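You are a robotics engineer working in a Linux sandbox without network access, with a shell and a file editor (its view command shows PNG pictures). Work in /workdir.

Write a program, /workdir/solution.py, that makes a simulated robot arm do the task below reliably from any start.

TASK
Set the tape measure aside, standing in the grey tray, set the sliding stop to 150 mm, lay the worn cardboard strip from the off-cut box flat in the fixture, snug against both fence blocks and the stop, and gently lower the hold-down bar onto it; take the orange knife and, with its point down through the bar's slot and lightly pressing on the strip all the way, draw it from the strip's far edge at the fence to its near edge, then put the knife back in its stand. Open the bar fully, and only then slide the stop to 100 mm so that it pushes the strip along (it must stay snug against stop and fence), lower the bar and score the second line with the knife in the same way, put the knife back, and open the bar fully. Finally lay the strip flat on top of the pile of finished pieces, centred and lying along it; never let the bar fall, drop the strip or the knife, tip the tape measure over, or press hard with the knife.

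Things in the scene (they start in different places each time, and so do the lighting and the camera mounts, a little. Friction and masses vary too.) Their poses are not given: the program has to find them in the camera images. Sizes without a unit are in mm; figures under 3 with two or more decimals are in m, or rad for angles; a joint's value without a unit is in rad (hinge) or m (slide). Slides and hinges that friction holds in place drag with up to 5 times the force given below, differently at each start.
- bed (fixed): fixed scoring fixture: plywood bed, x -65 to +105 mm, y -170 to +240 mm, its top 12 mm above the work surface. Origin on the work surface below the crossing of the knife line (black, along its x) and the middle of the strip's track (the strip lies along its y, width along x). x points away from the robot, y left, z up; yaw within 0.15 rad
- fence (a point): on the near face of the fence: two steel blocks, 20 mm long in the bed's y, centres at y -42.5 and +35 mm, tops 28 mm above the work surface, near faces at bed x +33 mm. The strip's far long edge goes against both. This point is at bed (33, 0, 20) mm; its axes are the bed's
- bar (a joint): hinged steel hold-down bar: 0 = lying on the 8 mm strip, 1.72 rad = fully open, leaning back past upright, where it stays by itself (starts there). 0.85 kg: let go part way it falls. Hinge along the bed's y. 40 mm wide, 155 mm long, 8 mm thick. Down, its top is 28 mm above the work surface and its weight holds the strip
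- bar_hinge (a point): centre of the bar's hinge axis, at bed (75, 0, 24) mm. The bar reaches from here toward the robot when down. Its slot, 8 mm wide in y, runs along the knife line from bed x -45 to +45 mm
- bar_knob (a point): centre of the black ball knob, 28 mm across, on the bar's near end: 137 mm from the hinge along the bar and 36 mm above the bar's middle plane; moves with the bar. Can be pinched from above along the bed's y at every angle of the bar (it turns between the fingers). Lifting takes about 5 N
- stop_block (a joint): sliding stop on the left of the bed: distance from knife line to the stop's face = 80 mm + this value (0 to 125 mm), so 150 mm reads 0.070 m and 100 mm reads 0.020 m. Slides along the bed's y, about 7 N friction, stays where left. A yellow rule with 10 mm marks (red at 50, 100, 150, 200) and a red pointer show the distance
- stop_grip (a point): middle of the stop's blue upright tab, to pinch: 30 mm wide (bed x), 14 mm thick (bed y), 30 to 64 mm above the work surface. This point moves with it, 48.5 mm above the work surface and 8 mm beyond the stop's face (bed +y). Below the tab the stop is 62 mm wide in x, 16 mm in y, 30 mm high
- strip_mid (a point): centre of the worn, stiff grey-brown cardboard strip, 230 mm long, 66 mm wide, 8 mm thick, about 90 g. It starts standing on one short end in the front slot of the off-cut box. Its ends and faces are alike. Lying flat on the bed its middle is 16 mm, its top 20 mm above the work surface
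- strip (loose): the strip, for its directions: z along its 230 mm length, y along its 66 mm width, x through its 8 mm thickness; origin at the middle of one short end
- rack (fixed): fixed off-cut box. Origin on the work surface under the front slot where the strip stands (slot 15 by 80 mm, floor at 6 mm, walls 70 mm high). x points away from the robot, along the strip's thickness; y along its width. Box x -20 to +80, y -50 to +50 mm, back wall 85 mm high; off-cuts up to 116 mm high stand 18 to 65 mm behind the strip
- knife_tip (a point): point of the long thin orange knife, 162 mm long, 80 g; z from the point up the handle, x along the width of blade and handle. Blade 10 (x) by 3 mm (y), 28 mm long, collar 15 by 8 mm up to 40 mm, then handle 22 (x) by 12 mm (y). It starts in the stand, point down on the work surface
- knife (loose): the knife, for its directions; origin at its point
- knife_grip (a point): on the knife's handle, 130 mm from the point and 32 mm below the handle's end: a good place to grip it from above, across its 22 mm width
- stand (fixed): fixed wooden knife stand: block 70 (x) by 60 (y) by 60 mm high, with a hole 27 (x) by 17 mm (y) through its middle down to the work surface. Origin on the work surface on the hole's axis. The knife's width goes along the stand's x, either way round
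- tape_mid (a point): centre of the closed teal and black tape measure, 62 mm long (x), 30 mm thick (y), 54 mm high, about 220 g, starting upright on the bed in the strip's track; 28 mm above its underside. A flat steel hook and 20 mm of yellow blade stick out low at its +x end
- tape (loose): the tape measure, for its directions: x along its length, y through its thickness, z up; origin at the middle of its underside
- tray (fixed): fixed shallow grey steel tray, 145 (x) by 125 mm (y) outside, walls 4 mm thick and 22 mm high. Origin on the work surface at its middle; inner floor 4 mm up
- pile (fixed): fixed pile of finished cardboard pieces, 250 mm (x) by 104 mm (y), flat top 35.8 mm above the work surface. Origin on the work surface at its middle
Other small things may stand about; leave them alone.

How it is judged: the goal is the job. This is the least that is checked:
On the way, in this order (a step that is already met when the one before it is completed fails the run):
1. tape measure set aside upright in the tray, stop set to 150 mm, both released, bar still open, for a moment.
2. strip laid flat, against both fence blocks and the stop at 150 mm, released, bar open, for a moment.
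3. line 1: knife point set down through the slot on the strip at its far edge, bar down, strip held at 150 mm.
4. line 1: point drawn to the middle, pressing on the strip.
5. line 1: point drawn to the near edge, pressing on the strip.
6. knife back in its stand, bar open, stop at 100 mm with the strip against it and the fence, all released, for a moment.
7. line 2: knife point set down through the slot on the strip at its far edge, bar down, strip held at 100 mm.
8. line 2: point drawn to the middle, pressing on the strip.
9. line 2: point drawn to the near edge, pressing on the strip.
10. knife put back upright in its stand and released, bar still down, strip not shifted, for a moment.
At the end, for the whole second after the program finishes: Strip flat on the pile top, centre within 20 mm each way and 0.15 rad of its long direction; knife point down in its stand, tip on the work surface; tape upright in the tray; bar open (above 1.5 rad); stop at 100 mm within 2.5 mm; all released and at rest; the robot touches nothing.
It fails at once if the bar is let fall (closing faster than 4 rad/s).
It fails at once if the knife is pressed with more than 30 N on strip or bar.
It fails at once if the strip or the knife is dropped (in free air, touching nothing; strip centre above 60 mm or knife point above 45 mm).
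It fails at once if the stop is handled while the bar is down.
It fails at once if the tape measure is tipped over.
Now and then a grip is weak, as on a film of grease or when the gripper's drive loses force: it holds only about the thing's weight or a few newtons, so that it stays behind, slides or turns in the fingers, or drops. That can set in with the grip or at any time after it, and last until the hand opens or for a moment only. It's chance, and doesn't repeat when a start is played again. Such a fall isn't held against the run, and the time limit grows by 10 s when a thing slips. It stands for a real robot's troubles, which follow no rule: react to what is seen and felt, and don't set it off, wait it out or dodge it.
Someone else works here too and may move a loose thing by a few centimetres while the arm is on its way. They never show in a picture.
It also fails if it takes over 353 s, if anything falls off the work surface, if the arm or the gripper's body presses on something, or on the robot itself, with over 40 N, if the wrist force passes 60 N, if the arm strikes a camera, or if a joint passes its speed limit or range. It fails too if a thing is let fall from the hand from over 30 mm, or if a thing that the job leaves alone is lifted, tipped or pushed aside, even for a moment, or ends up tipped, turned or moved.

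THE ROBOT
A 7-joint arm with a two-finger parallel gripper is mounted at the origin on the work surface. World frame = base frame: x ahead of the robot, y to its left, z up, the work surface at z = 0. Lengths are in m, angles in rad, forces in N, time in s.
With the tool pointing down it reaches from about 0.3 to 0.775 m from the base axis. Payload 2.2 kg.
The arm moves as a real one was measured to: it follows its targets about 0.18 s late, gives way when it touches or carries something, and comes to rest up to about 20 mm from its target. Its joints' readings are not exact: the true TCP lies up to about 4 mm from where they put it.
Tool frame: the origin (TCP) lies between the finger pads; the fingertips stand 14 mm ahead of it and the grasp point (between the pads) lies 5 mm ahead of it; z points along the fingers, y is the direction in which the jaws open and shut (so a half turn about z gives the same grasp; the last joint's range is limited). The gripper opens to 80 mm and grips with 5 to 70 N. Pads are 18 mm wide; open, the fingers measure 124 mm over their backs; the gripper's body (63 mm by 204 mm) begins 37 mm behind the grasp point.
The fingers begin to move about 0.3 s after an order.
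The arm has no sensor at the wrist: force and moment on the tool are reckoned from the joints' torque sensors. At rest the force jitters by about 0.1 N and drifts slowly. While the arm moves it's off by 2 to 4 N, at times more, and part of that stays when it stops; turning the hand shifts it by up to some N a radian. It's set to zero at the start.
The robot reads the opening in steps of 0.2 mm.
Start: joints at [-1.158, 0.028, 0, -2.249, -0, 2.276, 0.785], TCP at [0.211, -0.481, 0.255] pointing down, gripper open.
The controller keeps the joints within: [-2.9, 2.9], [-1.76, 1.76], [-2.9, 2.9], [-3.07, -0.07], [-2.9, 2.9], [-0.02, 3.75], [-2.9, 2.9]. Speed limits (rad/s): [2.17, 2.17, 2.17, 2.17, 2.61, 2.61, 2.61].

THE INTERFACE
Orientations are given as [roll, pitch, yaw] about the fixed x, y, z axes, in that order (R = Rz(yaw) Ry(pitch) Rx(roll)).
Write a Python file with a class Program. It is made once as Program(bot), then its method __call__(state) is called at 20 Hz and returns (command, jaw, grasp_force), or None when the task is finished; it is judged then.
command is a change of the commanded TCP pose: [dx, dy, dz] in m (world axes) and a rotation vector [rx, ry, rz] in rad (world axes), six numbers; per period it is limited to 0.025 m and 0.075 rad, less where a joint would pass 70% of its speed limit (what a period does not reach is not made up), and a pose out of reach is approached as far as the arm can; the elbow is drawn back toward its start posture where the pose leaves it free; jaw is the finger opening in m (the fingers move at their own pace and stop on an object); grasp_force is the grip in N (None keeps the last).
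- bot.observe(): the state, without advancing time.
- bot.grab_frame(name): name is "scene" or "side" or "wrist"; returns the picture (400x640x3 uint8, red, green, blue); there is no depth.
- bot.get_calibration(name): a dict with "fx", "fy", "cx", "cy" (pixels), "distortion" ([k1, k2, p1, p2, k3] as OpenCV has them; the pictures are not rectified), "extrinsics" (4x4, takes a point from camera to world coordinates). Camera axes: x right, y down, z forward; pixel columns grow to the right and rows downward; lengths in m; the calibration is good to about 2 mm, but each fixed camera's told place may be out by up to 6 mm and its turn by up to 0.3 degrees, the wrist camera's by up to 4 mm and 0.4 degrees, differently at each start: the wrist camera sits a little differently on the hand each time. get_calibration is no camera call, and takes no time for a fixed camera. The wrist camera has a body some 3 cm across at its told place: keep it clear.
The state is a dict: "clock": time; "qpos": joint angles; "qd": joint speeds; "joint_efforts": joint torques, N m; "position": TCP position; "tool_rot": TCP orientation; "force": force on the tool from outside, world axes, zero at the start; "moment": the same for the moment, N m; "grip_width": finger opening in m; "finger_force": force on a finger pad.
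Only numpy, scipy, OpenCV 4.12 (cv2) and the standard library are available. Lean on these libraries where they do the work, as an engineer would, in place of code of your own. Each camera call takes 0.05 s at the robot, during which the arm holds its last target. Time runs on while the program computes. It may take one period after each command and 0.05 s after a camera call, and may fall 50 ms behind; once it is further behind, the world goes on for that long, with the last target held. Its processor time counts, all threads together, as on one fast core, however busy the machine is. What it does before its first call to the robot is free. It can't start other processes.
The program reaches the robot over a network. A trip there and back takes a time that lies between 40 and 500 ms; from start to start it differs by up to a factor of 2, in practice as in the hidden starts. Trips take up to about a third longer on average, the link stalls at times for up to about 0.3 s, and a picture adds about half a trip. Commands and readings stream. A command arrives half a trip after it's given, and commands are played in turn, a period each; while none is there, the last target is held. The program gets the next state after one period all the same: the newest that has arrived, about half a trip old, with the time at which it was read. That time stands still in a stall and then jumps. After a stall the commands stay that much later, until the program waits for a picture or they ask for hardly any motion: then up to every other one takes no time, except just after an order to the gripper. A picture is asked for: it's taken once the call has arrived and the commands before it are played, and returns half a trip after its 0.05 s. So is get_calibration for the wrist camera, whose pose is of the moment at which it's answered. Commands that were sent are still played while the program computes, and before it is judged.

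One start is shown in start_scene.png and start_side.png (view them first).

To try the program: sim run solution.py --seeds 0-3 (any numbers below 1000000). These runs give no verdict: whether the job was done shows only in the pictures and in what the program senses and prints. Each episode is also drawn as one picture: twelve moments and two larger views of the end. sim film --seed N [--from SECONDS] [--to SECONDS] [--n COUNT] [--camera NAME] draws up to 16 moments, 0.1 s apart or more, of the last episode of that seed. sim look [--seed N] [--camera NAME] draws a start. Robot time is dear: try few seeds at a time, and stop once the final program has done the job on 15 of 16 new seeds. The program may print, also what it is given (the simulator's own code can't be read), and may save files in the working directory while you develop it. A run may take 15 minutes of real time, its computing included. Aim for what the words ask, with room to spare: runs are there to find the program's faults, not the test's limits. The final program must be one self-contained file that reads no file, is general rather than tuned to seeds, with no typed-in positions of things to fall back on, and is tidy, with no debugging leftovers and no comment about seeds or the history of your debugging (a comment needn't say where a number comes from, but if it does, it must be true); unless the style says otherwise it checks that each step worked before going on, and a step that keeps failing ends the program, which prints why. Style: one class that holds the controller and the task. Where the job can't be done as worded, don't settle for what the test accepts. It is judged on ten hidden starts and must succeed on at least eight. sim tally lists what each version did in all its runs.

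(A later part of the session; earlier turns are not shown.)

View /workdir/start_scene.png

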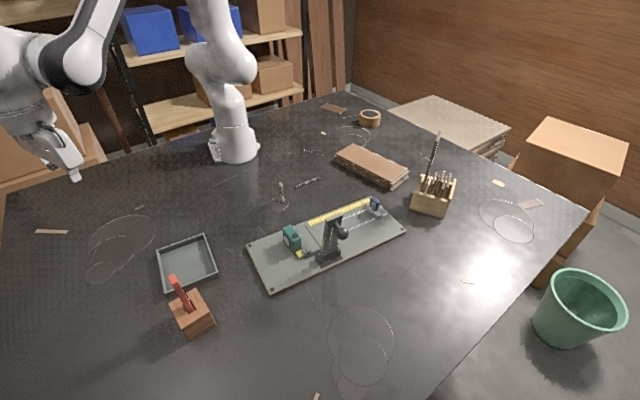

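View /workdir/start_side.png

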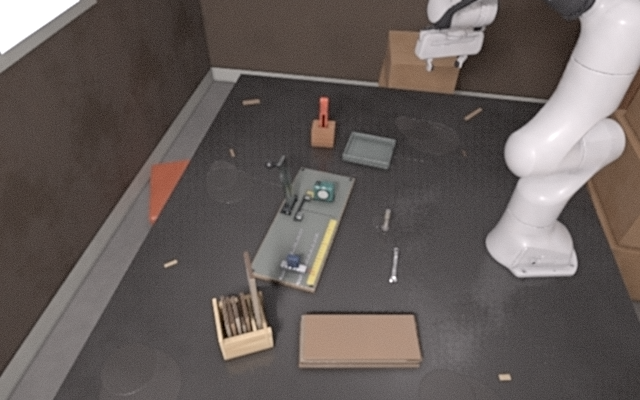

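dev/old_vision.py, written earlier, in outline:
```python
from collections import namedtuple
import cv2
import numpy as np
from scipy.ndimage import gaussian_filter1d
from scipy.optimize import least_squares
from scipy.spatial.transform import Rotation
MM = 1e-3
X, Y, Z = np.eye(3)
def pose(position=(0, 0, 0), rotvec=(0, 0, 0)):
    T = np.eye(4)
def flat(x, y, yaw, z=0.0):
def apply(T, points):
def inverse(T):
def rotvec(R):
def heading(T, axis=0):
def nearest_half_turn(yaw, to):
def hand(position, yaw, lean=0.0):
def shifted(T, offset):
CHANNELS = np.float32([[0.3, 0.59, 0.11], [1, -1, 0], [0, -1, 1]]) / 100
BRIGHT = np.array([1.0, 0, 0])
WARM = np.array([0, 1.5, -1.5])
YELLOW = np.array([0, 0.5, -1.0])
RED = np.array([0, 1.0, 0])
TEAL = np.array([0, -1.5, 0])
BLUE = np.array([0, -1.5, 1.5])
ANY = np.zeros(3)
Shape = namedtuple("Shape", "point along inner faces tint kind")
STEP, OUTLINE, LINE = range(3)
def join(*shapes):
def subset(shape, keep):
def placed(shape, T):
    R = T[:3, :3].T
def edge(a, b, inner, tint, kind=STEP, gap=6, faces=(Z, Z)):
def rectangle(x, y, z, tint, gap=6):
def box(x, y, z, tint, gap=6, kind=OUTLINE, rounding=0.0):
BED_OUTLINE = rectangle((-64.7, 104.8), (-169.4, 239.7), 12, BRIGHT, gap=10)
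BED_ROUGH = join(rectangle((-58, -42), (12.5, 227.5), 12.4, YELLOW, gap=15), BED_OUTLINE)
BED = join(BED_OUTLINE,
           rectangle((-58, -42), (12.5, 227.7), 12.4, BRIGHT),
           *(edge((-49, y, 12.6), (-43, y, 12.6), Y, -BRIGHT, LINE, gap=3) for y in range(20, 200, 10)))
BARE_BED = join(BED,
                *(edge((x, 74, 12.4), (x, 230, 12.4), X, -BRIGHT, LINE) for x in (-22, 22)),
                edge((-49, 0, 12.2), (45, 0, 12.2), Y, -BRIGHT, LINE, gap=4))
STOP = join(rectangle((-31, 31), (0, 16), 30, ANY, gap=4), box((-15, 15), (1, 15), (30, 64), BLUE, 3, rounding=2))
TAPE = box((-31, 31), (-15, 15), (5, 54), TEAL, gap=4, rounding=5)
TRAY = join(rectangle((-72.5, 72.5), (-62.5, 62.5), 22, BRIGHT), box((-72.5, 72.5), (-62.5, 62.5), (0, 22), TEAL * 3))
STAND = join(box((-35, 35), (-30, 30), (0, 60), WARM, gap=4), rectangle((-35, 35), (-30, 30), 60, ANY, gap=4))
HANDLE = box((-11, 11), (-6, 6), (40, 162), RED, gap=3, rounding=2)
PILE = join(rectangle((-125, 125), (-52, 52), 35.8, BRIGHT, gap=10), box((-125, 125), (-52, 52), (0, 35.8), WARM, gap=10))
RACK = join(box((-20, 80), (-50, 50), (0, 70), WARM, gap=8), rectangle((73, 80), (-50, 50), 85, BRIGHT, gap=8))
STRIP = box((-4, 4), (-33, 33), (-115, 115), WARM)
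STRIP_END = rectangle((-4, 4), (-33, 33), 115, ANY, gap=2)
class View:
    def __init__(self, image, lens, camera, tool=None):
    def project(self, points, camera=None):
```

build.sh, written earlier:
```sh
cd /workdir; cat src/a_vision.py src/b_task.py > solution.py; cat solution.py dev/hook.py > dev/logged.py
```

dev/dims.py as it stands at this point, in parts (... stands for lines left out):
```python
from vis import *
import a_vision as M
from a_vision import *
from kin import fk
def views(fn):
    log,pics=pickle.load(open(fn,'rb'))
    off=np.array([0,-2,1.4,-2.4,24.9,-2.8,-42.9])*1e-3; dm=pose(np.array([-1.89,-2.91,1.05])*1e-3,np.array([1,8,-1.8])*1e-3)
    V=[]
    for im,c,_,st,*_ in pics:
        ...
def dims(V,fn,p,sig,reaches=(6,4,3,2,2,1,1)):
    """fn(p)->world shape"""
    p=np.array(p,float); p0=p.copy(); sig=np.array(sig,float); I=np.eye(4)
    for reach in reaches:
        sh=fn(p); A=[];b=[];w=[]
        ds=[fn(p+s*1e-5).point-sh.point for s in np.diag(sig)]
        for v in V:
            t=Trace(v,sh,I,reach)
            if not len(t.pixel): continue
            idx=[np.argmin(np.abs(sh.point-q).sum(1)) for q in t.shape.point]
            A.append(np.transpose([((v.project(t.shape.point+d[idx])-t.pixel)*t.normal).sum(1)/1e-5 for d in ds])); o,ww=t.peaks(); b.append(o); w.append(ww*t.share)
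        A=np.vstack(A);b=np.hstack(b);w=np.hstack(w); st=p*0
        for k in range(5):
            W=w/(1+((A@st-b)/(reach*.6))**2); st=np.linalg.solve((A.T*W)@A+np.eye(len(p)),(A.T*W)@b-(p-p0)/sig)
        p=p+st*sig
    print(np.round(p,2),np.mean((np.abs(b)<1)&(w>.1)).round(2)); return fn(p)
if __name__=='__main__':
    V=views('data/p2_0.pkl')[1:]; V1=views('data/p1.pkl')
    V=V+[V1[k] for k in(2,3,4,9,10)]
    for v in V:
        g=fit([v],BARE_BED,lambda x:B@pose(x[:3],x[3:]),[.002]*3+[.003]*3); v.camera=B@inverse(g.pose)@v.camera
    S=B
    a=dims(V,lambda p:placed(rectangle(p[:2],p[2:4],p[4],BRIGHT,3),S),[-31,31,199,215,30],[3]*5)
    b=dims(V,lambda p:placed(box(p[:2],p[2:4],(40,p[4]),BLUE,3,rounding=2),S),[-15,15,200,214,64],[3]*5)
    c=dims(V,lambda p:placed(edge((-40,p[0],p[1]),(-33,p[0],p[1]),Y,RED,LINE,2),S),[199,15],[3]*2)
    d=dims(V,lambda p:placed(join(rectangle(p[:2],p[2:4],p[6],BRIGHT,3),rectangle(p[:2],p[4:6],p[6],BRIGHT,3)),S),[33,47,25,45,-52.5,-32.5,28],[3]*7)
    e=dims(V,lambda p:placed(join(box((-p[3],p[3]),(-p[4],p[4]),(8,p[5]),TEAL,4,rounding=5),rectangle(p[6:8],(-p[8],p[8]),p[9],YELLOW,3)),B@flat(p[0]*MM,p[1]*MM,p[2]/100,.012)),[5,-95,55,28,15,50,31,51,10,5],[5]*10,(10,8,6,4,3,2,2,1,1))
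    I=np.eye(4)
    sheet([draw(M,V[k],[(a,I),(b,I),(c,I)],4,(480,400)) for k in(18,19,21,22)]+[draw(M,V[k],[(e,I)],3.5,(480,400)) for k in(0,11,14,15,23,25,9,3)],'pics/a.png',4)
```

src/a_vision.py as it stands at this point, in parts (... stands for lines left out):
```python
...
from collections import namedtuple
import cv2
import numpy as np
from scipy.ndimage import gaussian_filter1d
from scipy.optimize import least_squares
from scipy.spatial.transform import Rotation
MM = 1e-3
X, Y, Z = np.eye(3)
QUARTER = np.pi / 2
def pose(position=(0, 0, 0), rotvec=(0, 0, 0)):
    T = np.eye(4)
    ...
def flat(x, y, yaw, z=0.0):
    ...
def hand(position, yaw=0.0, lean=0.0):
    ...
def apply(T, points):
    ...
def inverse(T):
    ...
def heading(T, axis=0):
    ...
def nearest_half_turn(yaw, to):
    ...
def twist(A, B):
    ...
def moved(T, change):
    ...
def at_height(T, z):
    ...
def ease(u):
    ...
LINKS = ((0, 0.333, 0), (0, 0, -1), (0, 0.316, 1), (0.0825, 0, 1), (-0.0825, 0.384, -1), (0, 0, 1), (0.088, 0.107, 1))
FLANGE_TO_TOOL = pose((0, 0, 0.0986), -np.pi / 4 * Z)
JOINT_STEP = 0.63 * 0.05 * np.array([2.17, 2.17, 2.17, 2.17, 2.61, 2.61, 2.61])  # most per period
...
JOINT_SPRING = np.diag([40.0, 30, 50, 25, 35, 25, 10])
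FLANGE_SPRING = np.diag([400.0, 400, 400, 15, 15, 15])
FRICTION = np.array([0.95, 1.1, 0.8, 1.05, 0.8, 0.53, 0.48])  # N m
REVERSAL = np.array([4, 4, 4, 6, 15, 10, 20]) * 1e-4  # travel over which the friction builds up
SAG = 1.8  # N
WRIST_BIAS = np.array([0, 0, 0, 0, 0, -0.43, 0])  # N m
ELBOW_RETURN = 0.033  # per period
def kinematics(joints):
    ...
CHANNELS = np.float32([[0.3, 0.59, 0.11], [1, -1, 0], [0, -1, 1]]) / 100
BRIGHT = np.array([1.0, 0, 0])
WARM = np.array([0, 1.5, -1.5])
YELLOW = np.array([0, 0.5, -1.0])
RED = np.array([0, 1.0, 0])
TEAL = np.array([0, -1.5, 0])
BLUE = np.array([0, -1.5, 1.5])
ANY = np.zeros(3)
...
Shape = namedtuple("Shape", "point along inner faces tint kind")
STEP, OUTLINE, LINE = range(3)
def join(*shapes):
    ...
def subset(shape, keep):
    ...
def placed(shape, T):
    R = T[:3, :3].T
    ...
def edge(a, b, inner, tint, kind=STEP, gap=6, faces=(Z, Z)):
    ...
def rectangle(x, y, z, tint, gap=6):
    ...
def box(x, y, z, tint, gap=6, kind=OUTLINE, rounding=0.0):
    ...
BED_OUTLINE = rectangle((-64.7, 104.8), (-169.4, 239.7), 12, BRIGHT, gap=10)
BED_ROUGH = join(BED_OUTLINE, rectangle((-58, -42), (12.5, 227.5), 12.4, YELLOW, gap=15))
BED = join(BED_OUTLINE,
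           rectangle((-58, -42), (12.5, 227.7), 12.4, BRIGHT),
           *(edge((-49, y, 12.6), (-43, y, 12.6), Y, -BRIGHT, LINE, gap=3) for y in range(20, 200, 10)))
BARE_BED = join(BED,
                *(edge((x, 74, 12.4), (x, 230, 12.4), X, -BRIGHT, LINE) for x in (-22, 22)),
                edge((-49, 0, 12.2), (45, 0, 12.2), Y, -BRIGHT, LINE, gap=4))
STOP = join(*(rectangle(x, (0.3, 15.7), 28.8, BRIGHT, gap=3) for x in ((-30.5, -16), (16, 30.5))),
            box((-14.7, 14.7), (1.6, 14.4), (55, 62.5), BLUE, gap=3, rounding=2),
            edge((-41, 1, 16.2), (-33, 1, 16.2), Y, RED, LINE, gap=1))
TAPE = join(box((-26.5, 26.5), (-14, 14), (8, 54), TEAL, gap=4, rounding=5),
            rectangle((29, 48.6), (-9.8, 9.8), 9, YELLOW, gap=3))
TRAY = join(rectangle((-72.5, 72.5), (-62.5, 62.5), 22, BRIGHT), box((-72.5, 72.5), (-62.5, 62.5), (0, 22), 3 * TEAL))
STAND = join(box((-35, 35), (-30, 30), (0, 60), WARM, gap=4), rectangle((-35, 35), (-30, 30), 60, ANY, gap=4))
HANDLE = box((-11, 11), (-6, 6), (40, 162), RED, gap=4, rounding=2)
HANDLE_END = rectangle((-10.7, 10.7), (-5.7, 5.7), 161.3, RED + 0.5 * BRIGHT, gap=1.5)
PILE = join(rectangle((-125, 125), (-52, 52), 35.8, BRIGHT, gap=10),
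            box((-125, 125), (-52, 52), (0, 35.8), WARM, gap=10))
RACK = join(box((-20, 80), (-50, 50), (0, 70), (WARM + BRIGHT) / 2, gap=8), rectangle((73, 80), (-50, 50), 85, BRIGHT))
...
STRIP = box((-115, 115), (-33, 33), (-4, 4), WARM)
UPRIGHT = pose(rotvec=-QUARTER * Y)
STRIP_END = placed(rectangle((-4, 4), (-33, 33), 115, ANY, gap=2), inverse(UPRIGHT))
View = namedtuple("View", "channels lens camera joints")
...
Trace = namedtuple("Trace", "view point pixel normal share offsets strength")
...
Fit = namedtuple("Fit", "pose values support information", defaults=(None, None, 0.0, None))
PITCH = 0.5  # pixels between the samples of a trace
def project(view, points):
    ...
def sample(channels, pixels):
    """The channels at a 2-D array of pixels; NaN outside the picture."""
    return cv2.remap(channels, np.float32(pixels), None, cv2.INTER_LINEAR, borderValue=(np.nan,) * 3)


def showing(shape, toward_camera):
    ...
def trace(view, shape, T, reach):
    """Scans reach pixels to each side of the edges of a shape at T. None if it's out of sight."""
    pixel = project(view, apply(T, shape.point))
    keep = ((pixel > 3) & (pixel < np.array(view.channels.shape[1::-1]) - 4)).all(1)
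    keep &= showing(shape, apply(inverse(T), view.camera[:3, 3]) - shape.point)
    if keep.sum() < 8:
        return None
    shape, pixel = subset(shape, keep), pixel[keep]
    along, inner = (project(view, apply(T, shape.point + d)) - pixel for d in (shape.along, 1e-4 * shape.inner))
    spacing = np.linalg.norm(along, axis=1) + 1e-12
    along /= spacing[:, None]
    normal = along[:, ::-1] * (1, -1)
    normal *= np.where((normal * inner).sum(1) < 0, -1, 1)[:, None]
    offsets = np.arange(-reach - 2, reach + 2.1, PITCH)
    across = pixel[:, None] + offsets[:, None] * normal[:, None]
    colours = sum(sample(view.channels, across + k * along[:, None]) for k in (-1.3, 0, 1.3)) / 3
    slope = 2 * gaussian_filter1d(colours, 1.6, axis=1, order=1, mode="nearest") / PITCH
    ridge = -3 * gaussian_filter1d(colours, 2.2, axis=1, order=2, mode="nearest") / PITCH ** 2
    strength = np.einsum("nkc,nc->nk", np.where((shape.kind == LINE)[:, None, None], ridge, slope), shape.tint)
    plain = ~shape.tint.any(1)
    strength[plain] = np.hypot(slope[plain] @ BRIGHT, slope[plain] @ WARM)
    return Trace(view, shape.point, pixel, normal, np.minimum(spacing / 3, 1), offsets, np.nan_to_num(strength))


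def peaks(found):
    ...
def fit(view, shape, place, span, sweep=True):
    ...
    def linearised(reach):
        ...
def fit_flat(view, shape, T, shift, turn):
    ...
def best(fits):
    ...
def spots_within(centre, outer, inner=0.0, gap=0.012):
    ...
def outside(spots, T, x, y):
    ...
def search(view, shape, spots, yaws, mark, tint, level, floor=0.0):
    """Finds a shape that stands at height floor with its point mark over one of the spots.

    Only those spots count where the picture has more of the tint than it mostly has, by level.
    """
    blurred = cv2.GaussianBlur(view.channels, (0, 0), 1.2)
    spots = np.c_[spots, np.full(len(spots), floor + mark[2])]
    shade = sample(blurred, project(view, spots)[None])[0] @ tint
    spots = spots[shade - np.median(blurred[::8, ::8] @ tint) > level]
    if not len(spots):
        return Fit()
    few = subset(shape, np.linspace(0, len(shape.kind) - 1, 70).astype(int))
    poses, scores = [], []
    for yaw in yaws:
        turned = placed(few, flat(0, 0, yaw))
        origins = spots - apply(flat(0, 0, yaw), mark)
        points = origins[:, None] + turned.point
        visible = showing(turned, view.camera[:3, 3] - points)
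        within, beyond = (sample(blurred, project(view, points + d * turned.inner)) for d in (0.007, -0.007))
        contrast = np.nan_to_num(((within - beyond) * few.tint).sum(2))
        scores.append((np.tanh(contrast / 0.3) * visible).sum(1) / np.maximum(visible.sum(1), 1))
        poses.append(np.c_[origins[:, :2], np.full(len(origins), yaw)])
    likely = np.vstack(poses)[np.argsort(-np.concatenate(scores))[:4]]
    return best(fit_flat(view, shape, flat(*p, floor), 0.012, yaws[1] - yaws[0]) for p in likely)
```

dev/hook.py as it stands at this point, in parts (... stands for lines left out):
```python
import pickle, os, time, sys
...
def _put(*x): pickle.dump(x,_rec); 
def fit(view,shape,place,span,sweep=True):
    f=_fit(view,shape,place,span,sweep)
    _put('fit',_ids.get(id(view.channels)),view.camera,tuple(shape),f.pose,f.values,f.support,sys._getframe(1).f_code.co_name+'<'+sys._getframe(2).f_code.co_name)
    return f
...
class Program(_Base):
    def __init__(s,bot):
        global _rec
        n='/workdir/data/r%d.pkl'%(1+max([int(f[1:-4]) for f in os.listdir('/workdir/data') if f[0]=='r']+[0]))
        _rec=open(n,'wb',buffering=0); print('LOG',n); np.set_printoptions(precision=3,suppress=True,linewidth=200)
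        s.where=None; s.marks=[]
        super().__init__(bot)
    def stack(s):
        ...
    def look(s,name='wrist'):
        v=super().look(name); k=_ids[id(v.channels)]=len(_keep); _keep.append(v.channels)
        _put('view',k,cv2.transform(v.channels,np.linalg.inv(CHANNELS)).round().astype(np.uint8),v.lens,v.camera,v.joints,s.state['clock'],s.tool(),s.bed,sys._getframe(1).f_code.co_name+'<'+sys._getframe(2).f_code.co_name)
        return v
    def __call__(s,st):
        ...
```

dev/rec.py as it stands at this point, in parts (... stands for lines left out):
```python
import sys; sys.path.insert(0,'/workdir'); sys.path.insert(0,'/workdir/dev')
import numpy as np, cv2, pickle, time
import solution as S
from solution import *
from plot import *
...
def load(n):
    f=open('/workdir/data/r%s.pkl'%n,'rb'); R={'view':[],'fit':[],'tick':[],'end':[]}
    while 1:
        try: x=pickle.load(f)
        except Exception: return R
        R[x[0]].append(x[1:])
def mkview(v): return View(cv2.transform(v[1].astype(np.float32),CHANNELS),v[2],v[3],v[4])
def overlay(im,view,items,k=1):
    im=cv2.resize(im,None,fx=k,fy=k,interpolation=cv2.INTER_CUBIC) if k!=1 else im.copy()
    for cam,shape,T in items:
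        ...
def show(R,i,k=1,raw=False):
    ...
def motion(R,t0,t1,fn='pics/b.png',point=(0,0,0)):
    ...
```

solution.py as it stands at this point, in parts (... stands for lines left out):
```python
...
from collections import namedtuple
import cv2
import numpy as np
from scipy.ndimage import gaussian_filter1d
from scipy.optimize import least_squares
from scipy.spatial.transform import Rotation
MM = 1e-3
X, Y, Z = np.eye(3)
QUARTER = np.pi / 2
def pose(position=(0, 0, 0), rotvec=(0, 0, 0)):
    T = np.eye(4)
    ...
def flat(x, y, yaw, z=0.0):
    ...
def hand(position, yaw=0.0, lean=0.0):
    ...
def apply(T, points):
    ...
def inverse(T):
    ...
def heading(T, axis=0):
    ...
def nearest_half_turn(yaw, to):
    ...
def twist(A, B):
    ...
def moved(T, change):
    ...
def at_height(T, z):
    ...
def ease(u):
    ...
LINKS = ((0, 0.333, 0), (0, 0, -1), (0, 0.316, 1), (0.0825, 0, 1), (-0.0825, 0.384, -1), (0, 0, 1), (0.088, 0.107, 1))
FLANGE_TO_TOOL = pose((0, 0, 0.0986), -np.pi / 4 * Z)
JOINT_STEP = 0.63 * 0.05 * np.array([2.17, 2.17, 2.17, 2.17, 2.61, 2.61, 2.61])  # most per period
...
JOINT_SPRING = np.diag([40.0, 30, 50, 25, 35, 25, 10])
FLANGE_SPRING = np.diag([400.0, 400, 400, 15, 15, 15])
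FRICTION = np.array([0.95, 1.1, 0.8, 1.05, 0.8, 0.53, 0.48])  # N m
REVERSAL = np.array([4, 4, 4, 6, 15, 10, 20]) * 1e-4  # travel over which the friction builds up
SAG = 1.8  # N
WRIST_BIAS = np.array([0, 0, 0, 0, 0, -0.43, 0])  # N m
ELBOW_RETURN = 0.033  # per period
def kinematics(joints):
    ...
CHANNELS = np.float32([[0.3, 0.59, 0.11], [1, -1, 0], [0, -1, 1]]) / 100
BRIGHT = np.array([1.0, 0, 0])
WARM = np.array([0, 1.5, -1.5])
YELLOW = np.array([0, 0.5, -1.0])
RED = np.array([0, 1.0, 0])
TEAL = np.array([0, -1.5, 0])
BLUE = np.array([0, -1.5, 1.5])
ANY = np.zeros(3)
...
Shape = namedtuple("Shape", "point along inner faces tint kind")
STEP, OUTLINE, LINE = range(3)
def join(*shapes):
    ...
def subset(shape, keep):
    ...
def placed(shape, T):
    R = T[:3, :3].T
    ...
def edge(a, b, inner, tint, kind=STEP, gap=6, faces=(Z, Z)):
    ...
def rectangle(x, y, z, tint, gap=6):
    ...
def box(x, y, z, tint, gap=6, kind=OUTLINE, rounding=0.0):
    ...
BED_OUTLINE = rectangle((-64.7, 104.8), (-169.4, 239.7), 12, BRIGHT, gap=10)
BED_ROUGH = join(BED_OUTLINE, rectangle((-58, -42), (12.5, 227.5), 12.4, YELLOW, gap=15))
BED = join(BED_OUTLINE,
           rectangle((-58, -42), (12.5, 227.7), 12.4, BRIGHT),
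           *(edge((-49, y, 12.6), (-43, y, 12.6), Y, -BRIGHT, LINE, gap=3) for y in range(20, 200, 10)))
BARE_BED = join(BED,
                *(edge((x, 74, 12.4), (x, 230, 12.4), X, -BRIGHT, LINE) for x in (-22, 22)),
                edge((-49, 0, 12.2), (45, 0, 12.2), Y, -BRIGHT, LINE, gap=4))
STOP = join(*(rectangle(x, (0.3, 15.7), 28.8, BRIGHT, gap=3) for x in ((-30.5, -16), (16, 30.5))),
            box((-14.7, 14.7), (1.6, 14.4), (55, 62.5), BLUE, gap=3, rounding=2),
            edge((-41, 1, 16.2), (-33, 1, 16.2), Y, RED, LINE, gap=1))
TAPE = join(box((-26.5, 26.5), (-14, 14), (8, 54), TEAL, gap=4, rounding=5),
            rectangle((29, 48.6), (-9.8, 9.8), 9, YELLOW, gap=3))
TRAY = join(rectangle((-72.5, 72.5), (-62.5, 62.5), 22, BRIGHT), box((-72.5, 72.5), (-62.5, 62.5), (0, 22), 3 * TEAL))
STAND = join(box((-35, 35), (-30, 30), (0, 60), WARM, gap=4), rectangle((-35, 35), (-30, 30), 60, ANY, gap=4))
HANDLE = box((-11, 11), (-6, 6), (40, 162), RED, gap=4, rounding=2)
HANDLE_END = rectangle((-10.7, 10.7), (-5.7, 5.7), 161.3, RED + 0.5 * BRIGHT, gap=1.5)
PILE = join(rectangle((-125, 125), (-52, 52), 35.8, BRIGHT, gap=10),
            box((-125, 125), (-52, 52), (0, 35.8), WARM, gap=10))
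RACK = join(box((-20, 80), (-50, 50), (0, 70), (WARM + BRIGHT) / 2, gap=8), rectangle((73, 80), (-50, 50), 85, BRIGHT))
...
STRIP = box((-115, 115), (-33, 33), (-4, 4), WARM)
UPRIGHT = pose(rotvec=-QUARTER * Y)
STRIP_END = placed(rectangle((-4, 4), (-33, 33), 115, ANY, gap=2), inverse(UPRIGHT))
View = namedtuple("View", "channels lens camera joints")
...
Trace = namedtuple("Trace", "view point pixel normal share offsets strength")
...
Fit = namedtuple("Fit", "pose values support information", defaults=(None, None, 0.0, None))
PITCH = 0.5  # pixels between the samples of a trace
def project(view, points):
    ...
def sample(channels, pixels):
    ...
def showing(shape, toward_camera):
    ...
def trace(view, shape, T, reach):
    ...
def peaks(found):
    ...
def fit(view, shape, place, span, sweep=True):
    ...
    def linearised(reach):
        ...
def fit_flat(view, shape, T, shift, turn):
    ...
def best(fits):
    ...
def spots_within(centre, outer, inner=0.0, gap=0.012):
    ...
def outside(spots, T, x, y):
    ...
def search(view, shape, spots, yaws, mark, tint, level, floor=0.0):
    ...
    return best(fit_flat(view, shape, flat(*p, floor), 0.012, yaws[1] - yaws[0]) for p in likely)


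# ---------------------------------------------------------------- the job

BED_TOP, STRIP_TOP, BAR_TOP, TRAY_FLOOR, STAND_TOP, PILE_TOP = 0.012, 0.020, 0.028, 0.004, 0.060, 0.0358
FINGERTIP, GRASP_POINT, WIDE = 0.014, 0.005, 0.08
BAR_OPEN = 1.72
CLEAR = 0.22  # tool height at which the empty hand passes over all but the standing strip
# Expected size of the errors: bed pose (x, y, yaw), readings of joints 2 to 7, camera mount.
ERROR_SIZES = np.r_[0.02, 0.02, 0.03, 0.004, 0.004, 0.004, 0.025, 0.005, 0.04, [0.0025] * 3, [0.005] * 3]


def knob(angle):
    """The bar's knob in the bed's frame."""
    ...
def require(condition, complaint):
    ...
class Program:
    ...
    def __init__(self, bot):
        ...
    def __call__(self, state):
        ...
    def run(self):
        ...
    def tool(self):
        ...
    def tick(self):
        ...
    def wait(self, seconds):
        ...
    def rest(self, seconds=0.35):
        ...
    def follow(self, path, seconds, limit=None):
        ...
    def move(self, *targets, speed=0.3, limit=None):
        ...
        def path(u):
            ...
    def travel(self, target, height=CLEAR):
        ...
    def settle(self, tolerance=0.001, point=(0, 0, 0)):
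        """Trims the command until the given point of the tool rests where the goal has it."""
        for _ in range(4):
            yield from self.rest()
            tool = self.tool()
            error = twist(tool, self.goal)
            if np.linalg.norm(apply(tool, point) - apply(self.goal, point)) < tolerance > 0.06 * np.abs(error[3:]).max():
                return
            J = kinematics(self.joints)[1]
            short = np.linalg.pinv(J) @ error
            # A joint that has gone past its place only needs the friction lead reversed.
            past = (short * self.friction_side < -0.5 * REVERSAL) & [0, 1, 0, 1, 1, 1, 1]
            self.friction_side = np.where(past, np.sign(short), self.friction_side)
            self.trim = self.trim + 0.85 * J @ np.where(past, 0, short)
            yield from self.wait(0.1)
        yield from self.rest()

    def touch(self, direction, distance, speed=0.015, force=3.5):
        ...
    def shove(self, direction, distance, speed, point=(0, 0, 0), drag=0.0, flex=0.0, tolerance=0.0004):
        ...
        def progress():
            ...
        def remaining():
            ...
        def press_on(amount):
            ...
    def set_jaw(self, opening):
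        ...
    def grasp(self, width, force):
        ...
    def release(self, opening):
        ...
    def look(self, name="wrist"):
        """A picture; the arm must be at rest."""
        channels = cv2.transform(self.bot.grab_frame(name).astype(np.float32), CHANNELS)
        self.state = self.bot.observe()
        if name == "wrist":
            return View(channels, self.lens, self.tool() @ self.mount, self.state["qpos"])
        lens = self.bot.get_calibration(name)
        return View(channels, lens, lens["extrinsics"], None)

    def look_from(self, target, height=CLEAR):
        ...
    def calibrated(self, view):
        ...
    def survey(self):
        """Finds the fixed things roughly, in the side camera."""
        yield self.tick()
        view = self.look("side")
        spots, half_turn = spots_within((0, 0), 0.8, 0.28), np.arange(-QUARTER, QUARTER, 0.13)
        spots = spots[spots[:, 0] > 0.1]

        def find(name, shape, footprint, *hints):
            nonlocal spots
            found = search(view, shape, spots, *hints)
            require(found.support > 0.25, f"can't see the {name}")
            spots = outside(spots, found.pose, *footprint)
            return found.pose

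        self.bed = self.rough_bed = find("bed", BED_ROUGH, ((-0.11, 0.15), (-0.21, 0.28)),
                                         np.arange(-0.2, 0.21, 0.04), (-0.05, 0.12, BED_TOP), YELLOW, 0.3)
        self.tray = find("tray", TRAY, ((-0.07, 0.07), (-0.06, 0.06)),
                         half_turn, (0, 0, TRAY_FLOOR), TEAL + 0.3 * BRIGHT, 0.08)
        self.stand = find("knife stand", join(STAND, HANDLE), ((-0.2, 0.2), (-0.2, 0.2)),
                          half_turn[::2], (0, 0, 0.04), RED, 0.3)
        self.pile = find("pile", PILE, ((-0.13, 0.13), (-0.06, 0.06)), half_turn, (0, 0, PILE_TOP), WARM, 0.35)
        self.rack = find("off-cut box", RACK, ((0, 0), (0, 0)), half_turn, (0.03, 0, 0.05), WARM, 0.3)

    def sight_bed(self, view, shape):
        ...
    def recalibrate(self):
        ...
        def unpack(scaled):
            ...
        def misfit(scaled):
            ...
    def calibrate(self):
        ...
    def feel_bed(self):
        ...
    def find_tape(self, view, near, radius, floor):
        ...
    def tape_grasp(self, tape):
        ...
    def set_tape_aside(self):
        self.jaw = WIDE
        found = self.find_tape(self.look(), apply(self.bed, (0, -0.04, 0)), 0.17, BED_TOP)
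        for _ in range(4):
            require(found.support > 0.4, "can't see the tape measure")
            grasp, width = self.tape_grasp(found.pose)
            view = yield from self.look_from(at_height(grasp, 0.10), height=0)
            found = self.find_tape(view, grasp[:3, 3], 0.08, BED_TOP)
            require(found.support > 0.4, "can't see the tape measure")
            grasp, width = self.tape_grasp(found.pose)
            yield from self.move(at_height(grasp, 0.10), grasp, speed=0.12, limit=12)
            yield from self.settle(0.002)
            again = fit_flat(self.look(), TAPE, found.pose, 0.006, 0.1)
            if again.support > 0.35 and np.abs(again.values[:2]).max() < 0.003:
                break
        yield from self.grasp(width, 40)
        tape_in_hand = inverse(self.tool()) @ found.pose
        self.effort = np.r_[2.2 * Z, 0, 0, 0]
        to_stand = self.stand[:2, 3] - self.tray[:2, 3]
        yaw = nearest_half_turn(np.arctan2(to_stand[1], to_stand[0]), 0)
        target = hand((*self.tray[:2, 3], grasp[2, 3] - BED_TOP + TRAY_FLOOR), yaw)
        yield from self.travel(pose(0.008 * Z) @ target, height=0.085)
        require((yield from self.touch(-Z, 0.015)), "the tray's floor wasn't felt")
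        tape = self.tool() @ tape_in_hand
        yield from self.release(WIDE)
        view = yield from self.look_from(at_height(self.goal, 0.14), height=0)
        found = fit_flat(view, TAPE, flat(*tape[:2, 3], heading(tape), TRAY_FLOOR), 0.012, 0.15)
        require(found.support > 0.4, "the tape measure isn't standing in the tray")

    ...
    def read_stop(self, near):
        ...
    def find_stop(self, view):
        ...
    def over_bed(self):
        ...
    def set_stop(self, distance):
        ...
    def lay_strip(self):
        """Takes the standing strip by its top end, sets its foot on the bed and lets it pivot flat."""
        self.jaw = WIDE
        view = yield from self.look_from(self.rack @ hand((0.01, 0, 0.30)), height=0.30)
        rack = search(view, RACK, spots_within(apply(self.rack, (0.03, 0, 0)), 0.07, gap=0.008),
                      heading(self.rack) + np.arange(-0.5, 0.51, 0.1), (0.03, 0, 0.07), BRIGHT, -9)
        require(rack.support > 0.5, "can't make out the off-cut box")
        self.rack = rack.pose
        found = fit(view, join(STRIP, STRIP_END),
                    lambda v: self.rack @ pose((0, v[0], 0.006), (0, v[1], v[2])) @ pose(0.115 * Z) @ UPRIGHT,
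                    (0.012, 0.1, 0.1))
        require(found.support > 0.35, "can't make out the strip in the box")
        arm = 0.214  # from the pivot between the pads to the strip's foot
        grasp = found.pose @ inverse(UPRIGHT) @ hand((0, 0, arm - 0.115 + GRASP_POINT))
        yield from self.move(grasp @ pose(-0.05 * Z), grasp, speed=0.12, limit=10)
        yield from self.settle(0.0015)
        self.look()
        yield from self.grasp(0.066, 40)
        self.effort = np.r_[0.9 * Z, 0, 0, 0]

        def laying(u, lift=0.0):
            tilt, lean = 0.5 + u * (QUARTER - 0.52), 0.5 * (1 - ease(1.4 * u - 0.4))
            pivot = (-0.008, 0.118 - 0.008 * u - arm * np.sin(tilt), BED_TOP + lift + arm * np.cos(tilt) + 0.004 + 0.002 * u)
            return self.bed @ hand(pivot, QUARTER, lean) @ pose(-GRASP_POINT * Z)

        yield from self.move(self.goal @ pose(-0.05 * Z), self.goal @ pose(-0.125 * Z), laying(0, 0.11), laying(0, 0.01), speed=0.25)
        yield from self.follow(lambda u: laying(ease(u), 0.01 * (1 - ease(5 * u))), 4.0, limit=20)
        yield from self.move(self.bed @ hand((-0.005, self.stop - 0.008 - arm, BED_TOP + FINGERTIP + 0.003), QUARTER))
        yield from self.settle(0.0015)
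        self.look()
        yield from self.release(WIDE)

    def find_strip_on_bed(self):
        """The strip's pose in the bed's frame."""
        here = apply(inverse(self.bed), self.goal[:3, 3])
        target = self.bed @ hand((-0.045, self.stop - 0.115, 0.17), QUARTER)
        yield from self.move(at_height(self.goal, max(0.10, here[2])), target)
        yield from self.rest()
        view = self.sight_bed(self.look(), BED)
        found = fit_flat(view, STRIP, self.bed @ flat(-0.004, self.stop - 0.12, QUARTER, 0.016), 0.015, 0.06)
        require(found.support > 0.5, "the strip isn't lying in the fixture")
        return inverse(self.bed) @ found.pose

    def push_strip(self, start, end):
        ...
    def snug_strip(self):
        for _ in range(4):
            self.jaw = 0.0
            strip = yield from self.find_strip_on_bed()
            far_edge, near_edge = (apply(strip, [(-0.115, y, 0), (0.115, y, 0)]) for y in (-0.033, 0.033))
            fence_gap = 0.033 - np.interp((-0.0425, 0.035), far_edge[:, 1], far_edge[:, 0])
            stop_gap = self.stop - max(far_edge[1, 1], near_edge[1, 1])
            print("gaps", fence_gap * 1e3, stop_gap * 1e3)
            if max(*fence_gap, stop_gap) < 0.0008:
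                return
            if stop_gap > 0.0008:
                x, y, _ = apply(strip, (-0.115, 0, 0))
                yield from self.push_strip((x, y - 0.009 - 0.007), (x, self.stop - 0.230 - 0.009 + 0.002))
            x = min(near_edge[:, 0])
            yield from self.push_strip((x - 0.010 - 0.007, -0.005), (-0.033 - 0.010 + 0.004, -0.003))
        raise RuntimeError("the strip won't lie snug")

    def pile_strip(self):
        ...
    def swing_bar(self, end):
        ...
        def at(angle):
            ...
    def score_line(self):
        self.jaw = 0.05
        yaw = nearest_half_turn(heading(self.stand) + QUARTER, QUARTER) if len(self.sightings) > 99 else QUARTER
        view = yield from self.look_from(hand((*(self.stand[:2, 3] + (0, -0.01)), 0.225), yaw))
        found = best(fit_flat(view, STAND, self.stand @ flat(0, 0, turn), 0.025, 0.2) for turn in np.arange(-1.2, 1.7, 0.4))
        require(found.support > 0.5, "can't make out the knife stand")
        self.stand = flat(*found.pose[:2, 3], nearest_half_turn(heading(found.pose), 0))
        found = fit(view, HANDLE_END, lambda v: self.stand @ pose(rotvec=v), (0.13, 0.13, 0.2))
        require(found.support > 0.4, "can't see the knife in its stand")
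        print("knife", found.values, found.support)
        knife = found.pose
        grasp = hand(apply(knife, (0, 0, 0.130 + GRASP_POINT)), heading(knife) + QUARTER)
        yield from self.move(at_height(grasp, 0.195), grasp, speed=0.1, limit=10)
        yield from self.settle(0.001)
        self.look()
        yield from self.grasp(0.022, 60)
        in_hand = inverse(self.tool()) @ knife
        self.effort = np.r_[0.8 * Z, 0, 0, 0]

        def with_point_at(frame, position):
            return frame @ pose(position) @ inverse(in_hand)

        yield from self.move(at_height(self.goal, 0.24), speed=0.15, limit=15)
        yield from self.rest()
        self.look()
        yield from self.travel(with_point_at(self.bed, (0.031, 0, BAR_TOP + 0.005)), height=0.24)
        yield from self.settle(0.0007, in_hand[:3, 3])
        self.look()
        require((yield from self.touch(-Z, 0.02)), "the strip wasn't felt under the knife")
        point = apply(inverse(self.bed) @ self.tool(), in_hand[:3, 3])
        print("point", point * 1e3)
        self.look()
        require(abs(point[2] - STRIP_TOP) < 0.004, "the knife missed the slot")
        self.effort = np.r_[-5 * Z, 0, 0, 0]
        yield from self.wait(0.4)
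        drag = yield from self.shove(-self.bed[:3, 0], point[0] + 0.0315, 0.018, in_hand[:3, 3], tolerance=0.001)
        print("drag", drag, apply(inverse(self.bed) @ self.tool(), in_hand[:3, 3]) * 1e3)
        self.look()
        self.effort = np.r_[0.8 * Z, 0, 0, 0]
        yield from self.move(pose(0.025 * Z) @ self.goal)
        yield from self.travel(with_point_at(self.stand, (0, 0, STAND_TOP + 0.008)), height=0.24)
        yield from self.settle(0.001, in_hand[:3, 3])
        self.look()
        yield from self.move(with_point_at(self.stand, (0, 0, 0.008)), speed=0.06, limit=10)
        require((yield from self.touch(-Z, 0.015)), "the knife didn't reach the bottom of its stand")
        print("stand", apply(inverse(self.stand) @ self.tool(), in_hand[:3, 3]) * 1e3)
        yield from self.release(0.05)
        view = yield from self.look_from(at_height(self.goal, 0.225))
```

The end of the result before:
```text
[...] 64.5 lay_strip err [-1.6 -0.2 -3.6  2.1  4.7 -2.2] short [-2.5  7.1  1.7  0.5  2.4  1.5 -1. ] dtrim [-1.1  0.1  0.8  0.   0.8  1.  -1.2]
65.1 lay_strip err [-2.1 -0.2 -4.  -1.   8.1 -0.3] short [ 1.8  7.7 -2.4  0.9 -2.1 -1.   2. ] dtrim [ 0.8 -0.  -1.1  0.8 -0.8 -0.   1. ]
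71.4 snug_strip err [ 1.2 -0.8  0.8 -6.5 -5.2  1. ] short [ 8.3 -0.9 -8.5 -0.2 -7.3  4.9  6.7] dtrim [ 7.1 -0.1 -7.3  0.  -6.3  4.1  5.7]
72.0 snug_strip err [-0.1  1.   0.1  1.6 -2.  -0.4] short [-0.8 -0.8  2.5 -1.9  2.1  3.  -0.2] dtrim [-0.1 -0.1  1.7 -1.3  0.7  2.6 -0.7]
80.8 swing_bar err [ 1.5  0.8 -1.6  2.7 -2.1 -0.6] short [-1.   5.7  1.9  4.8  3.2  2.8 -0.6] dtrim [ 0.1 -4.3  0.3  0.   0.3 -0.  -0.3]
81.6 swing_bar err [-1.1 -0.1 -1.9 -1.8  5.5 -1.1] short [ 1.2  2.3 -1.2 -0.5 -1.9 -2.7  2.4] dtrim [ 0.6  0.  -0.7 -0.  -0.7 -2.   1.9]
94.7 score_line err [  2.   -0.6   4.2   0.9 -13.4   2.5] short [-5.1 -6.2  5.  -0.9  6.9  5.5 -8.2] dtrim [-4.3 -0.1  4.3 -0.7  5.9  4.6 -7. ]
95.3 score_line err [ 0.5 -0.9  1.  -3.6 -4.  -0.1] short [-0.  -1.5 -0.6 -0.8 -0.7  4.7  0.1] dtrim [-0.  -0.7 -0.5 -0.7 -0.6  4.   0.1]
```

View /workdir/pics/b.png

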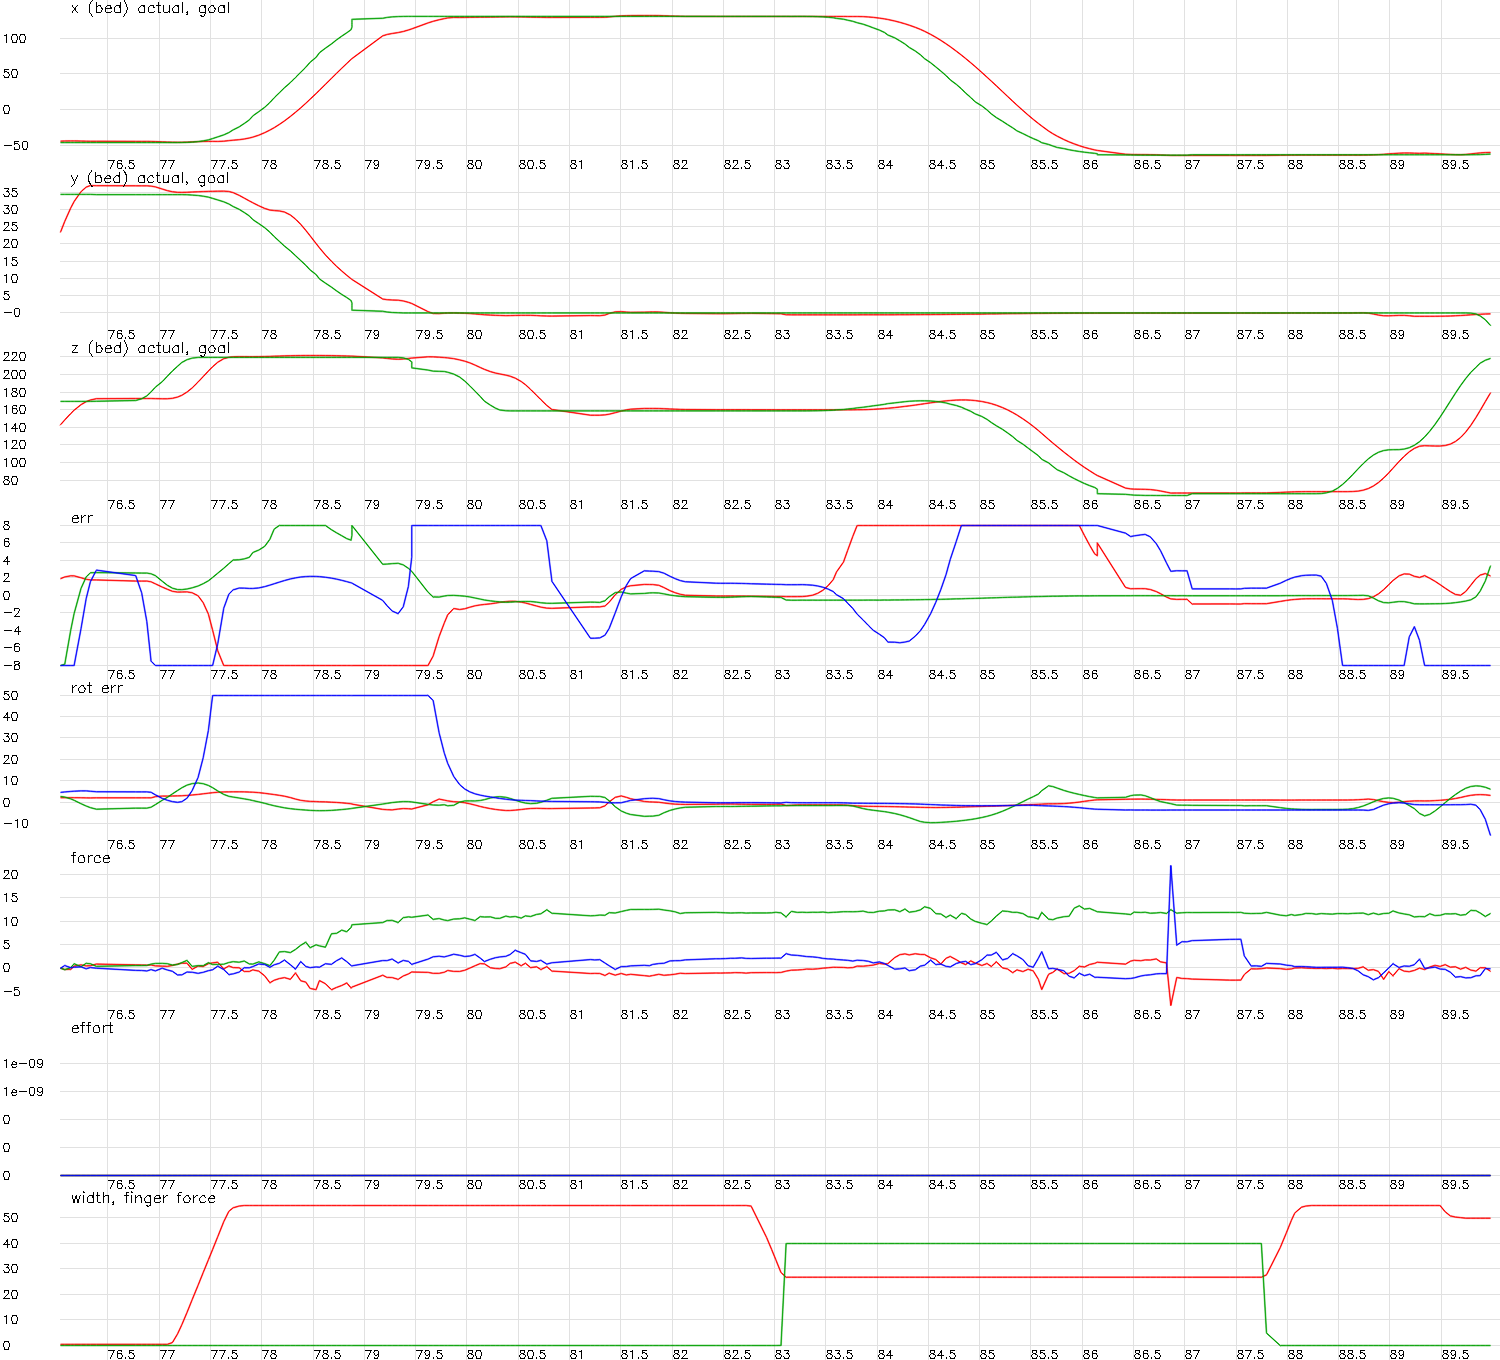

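```bash
cd /workdir; cat > dev/an11.py <<'E'
from rec import *
import dims
R=load(3); ims=[]
f=[f for f in R['fit'] if f[0]==19 and len(f[2][0])==len(STAND.point)]; stand=max(f,key=lambda f:f[5])[3]
V=[mkview(R['view'][i]) for i in(19,20,1)]; I=[R['view'][i][1] for i in(19,20,1)]
old=dims.views('data/p1.pkl')[1]; V.append(View(old.channels,old.lens,old.camera,None)); I.append(old.image)
V[2]=V[2]._replace(camera=kinematics(V[2].joints+R['tick'][-1][5])[0]@inverse(R['view'][20][6])@R['view'][20][3])
H=box((-11,11),(-6,6),(0,162),RED,gap=3,rounding=2); H=subset(H,H.point[:,2]>.065)
H=join(H,box((-11,11),(-6,6),(0,162),RED,gap=1,rounding=2)); H=subset(H,(H.point[:,2]>.161)|((np.arange(len(H.kind))<200)&(H.point[:,2]>.065)))
for v,im in zip(V,I):
    f=fit(v,H,lambda v:stand@pose(rotvec=v),(.13,.13,.15)); print(f.values,f.support,apply(inverse(stand)@f.pose,(0,0,.162))*1e3)
    o=overlay(im,v,[(None,H,f.pose)],3); c=project(v,apply(f.pose,(0,0,.13)))*3
    ims.append(cv2.getRectSubPix(o,(480,600),tuple(map(float,c))))
sheet(ims,'pics/a.png',4)
E
sed -i 's/^import a_vision as M/import old_vision as M/; s/^from a_vision import/from old_vision import/' dev/dims.py; python3 dev/an11.py
```

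View /workdir/pics/a.png

```text
[ 0.0375 -0.0022 -0.0029] 1.0 [ -0.3613  -6.0669 161.886 ]
[0.0567 0.003  0.038 ] 0.9318181818181818 [  0.6641  -9.1674 161.739 ]
[ 0.0336 -0.0036 -0.0311] 0.8108235839848051 [ -0.6703  -5.4243 161.9078]
[ 0.0357 -0.0043  0.0564] 0.8356104432926569 [ -0.5267  -5.8049 161.8951]
```

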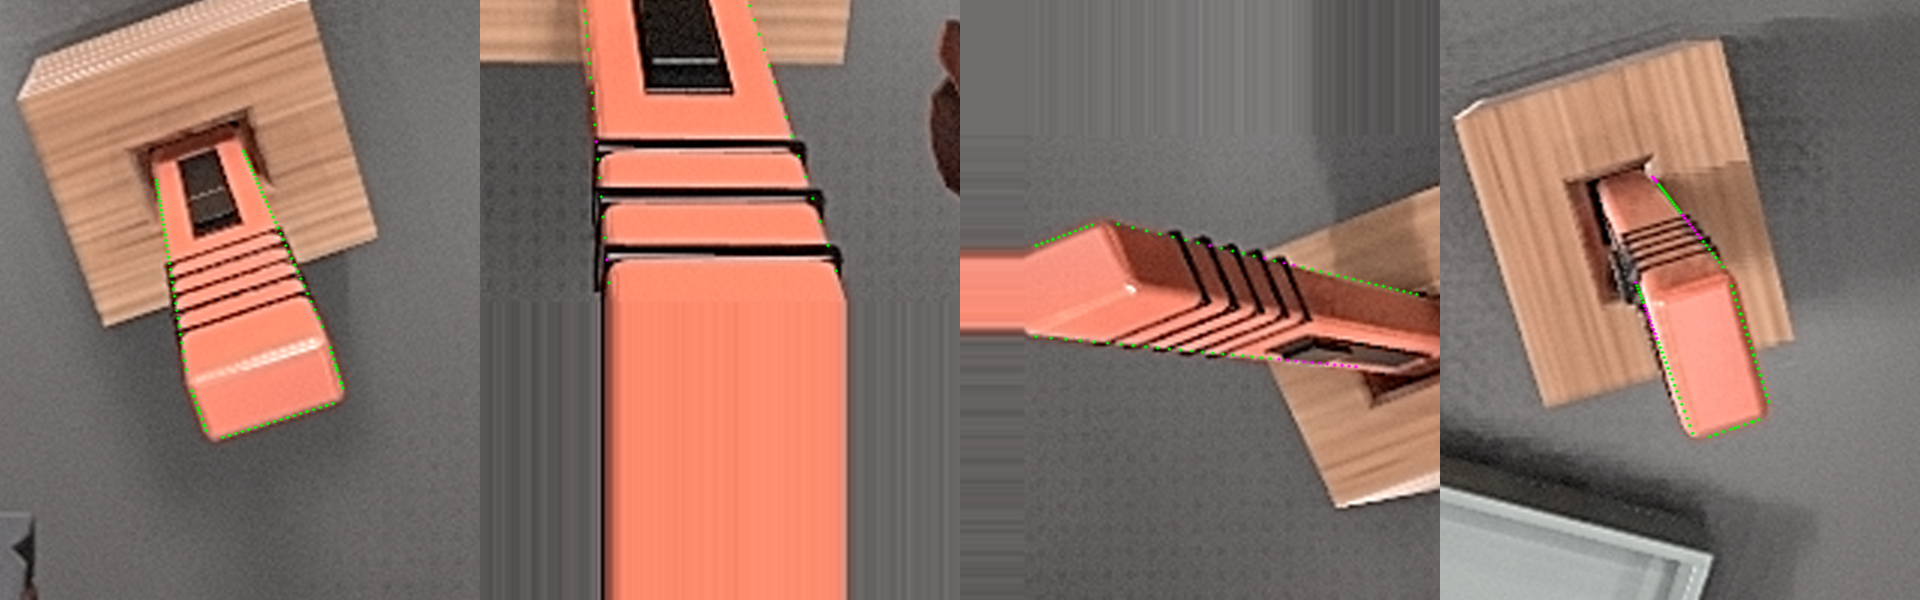

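```bash
cd /workdir; python3 - <<'E'
s=open('/workdir/src/a_vision.py').read()
a=s.index("HANDLE = "); b=s.index("PILE = ")
s=s[:a]+'''HANDLE = box((-11, 11), (-6, 6), (40, 162), RED, gap=2, rounding=2)
HANDLE_TOP = subset(HANDLE, HANDLE.point[:, 2] > 0.065)
'''+s[b:]
s=s.replace('''    keep &= showing(shape''','''    keep &= np.isfinite(sample(view.channels, pixel[None])[0, :, 0])
    keep &= showing(shape''').replace("NaN outside the picture.","NaN where the picture shows nothing of the scene.")
s=s.replace("np.median(blurred[::8, ::8] @ tint)","np.nanmedian(blurred[::8, ::8] @ tint)")
open('/workdir/src/a_vision.py','w').write(s)
s=open('/workdir/src/b_task.py').read()
s=s.replace("join(STAND, HANDLE)","join(STAND, HANDLE_TOP)").replace("fit(view, HANDLE_END, lambda v: self.stand @ pose(rotvec=v), (0.13, 0.13, 0.2))","fit(view, HANDLE_TOP, lambda v: self.stand @ pose(rotvec=v), (0.13, 0.13, 0.1))")
s=s.replace('''        if name == "wrist":
            return View(channels, self.lens, self.tool() @ self.mount, self.state["qpos"])
        lens = self.bot.get_calibration(name)
        return View(channels, lens, lens["extrinsics"], None)
''','''        if name != "wrist":
            lens = self.bot.get_calibration(name)
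            return View(channels, lens, lens["extrinsics"], None)
        view = View(channels, self.lens, self.mount, self.state["qpos"])
        for side in (-1, 1):
            finger = (FINGER * MM + self.state["grip_width"] / 2 * Y) * (1, side, 1)
            cv2.fillConvexPoly(channels, cv2.convexHull(np.int32(project(view, finger))), (np.nan,) * 3)
        return self.calibrated(view)
''')
s=s.replace("BAR_OPEN = 1.72\n","FINGER = np.array([(x, y, z) for x in (-11, 11) for y, z in ((0, 15), (16, 15), (0, -25), (30, -25))])  # mm\nBAR_OPEN = 1.72\n")
s=s.replace('''        for _ in range(4):
            yield from self.rest()
            tool = self.tool()''','''        may_reverse = np.array([False, True, False, True, True, True, True])
        for _ in range(4):
            yield from self.rest()
            tool = self.tool()''').replace('''& [0, 1, 0, 1, 1, 1, 1]
''','''& may_reverse
            may_reverse &= ~past
''')
s=s.replace('''        arm = 0.214  # from the pivot between the pads to the strip's foot
        grasp = found.pose @ inverse(UPRIGHT) @ hand((0, 0, arm - 0.115 + GRASP_POINT))
''','''        depth = 0.018  # of the strip between the pads; it pivots about the middle of that
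        arm = 0.230 - depth / 2
        grasp = found.pose @ inverse(UPRIGHT) @ hand((0, 0, 0.115 - depth + FINGERTIP))
''').replace("QUARTER, lean) @ pose(-GRASP_POINT * Z)","QUARTER, lean) @ pose((depth / 2 - FINGERTIP) * Z)").replace("+ 0.004 + 0.002 * u)","+ 0.004 + 0.004 * u)")
s=s.replace('''        yield from self.follow(lambda u: laying(ease(u)''','''        self.grip, self.effort = 25, np.r_[-0.5 * Z, 0, 0, 0]
        yield from self.follow(lambda u: laying(ease(u)''')
s=s.replace("hand((-0.005, self.stop - 0.008 - arm, BED_TOP + FINGERTIP + 0.003), QUARTER))","hand((-0.006, self.stop - 0.008 - arm, BED_TOP + FINGERTIP + 0.0015), QUARTER), speed=0.04)")
s=s.replace("hand((-0.045, self.stop - 0.115, 0.17), QUARTER)","hand((-0.04, self.stop - 0.215, 0.14), QUARTER, 0.25)").replace("max(0.10, here[2])","max(0.07, here[2])")
s=s.replace("(x - 0.010 - 0.007, -0.005), (-0.033 - 0.010 + 0.004, -0.003)","(x - 0.0145 - 0.005, -0.005), (-0.033 - 0.0145 + 0.006, -0.003)")
open('/workdir/src/b_task.py','w').write(s)
s=open('dev/hook.py').read()
s=s.replace("cv2.transform(v.channels,np.linalg.inv(CHANNELS)).round().astype(np.uint8)","s.bot.last").replace("super().__init__(bot)","""class B:
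            observe=bot.observe; get_calibration=bot.get_calibration
            def grab_frame(b,n): b.last=bot.grab_frame(n); return b.last
        super().__init__(B())""").replace("+'<'+sys._getframe(2).f_code.co_name)\n        return v","+'<'+sys._getframe(2).f_code.co_name,np.packbits(np.isnan(v.channels[...,0])),s.mount)\n        return v")
open('dev/hook.py','w').write(s)
s=open('dev/rec.py').read()
s=s.replace("def mkview(v): return View(cv2.transform(v[1].astype(np.float32),CHANNELS),v[2],v[3],v[4])","""def mkview(v):
    c=cv2.transform(v[1].astype(np.float32),CHANNELS)
    if len(v)>9: c[np.unpackbits(v[9]).reshape(400,640)>0]=np.nan
    return View(c,v[2],v[3],v[4])""")
open('dev/rec.py','w').write(s)
E
sh dev/build.sh; sim run dev/logged.py --seeds 0
```

```text
seed 0: stopped at 0.00 s: the program stopped with an error, or used up its computing time (0.0 s)
  peaks (forces smoothed over 0.04 s; joint_speed as a share of its limit): {'wrist_N': 0.0, 'joint_speed': 0.0}
  printed:
    Traceback (most recent call last):
      File "/workdir/dev/logged.py", line 948, in __init__
        super().__init__(B())
        ~~~~~~~~~~~~~~~~^^^^^
      File "/workdir/dev/logged.py", line 365, in __init__
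        self.state = bot.observe()
                     ~~~~~~~~~~~^^
    TypeError: make.<locals>.<lambda>() takes 0 positional arguments but 1 was given
    LOG /workdir/data/r4.pkl
1 run
```

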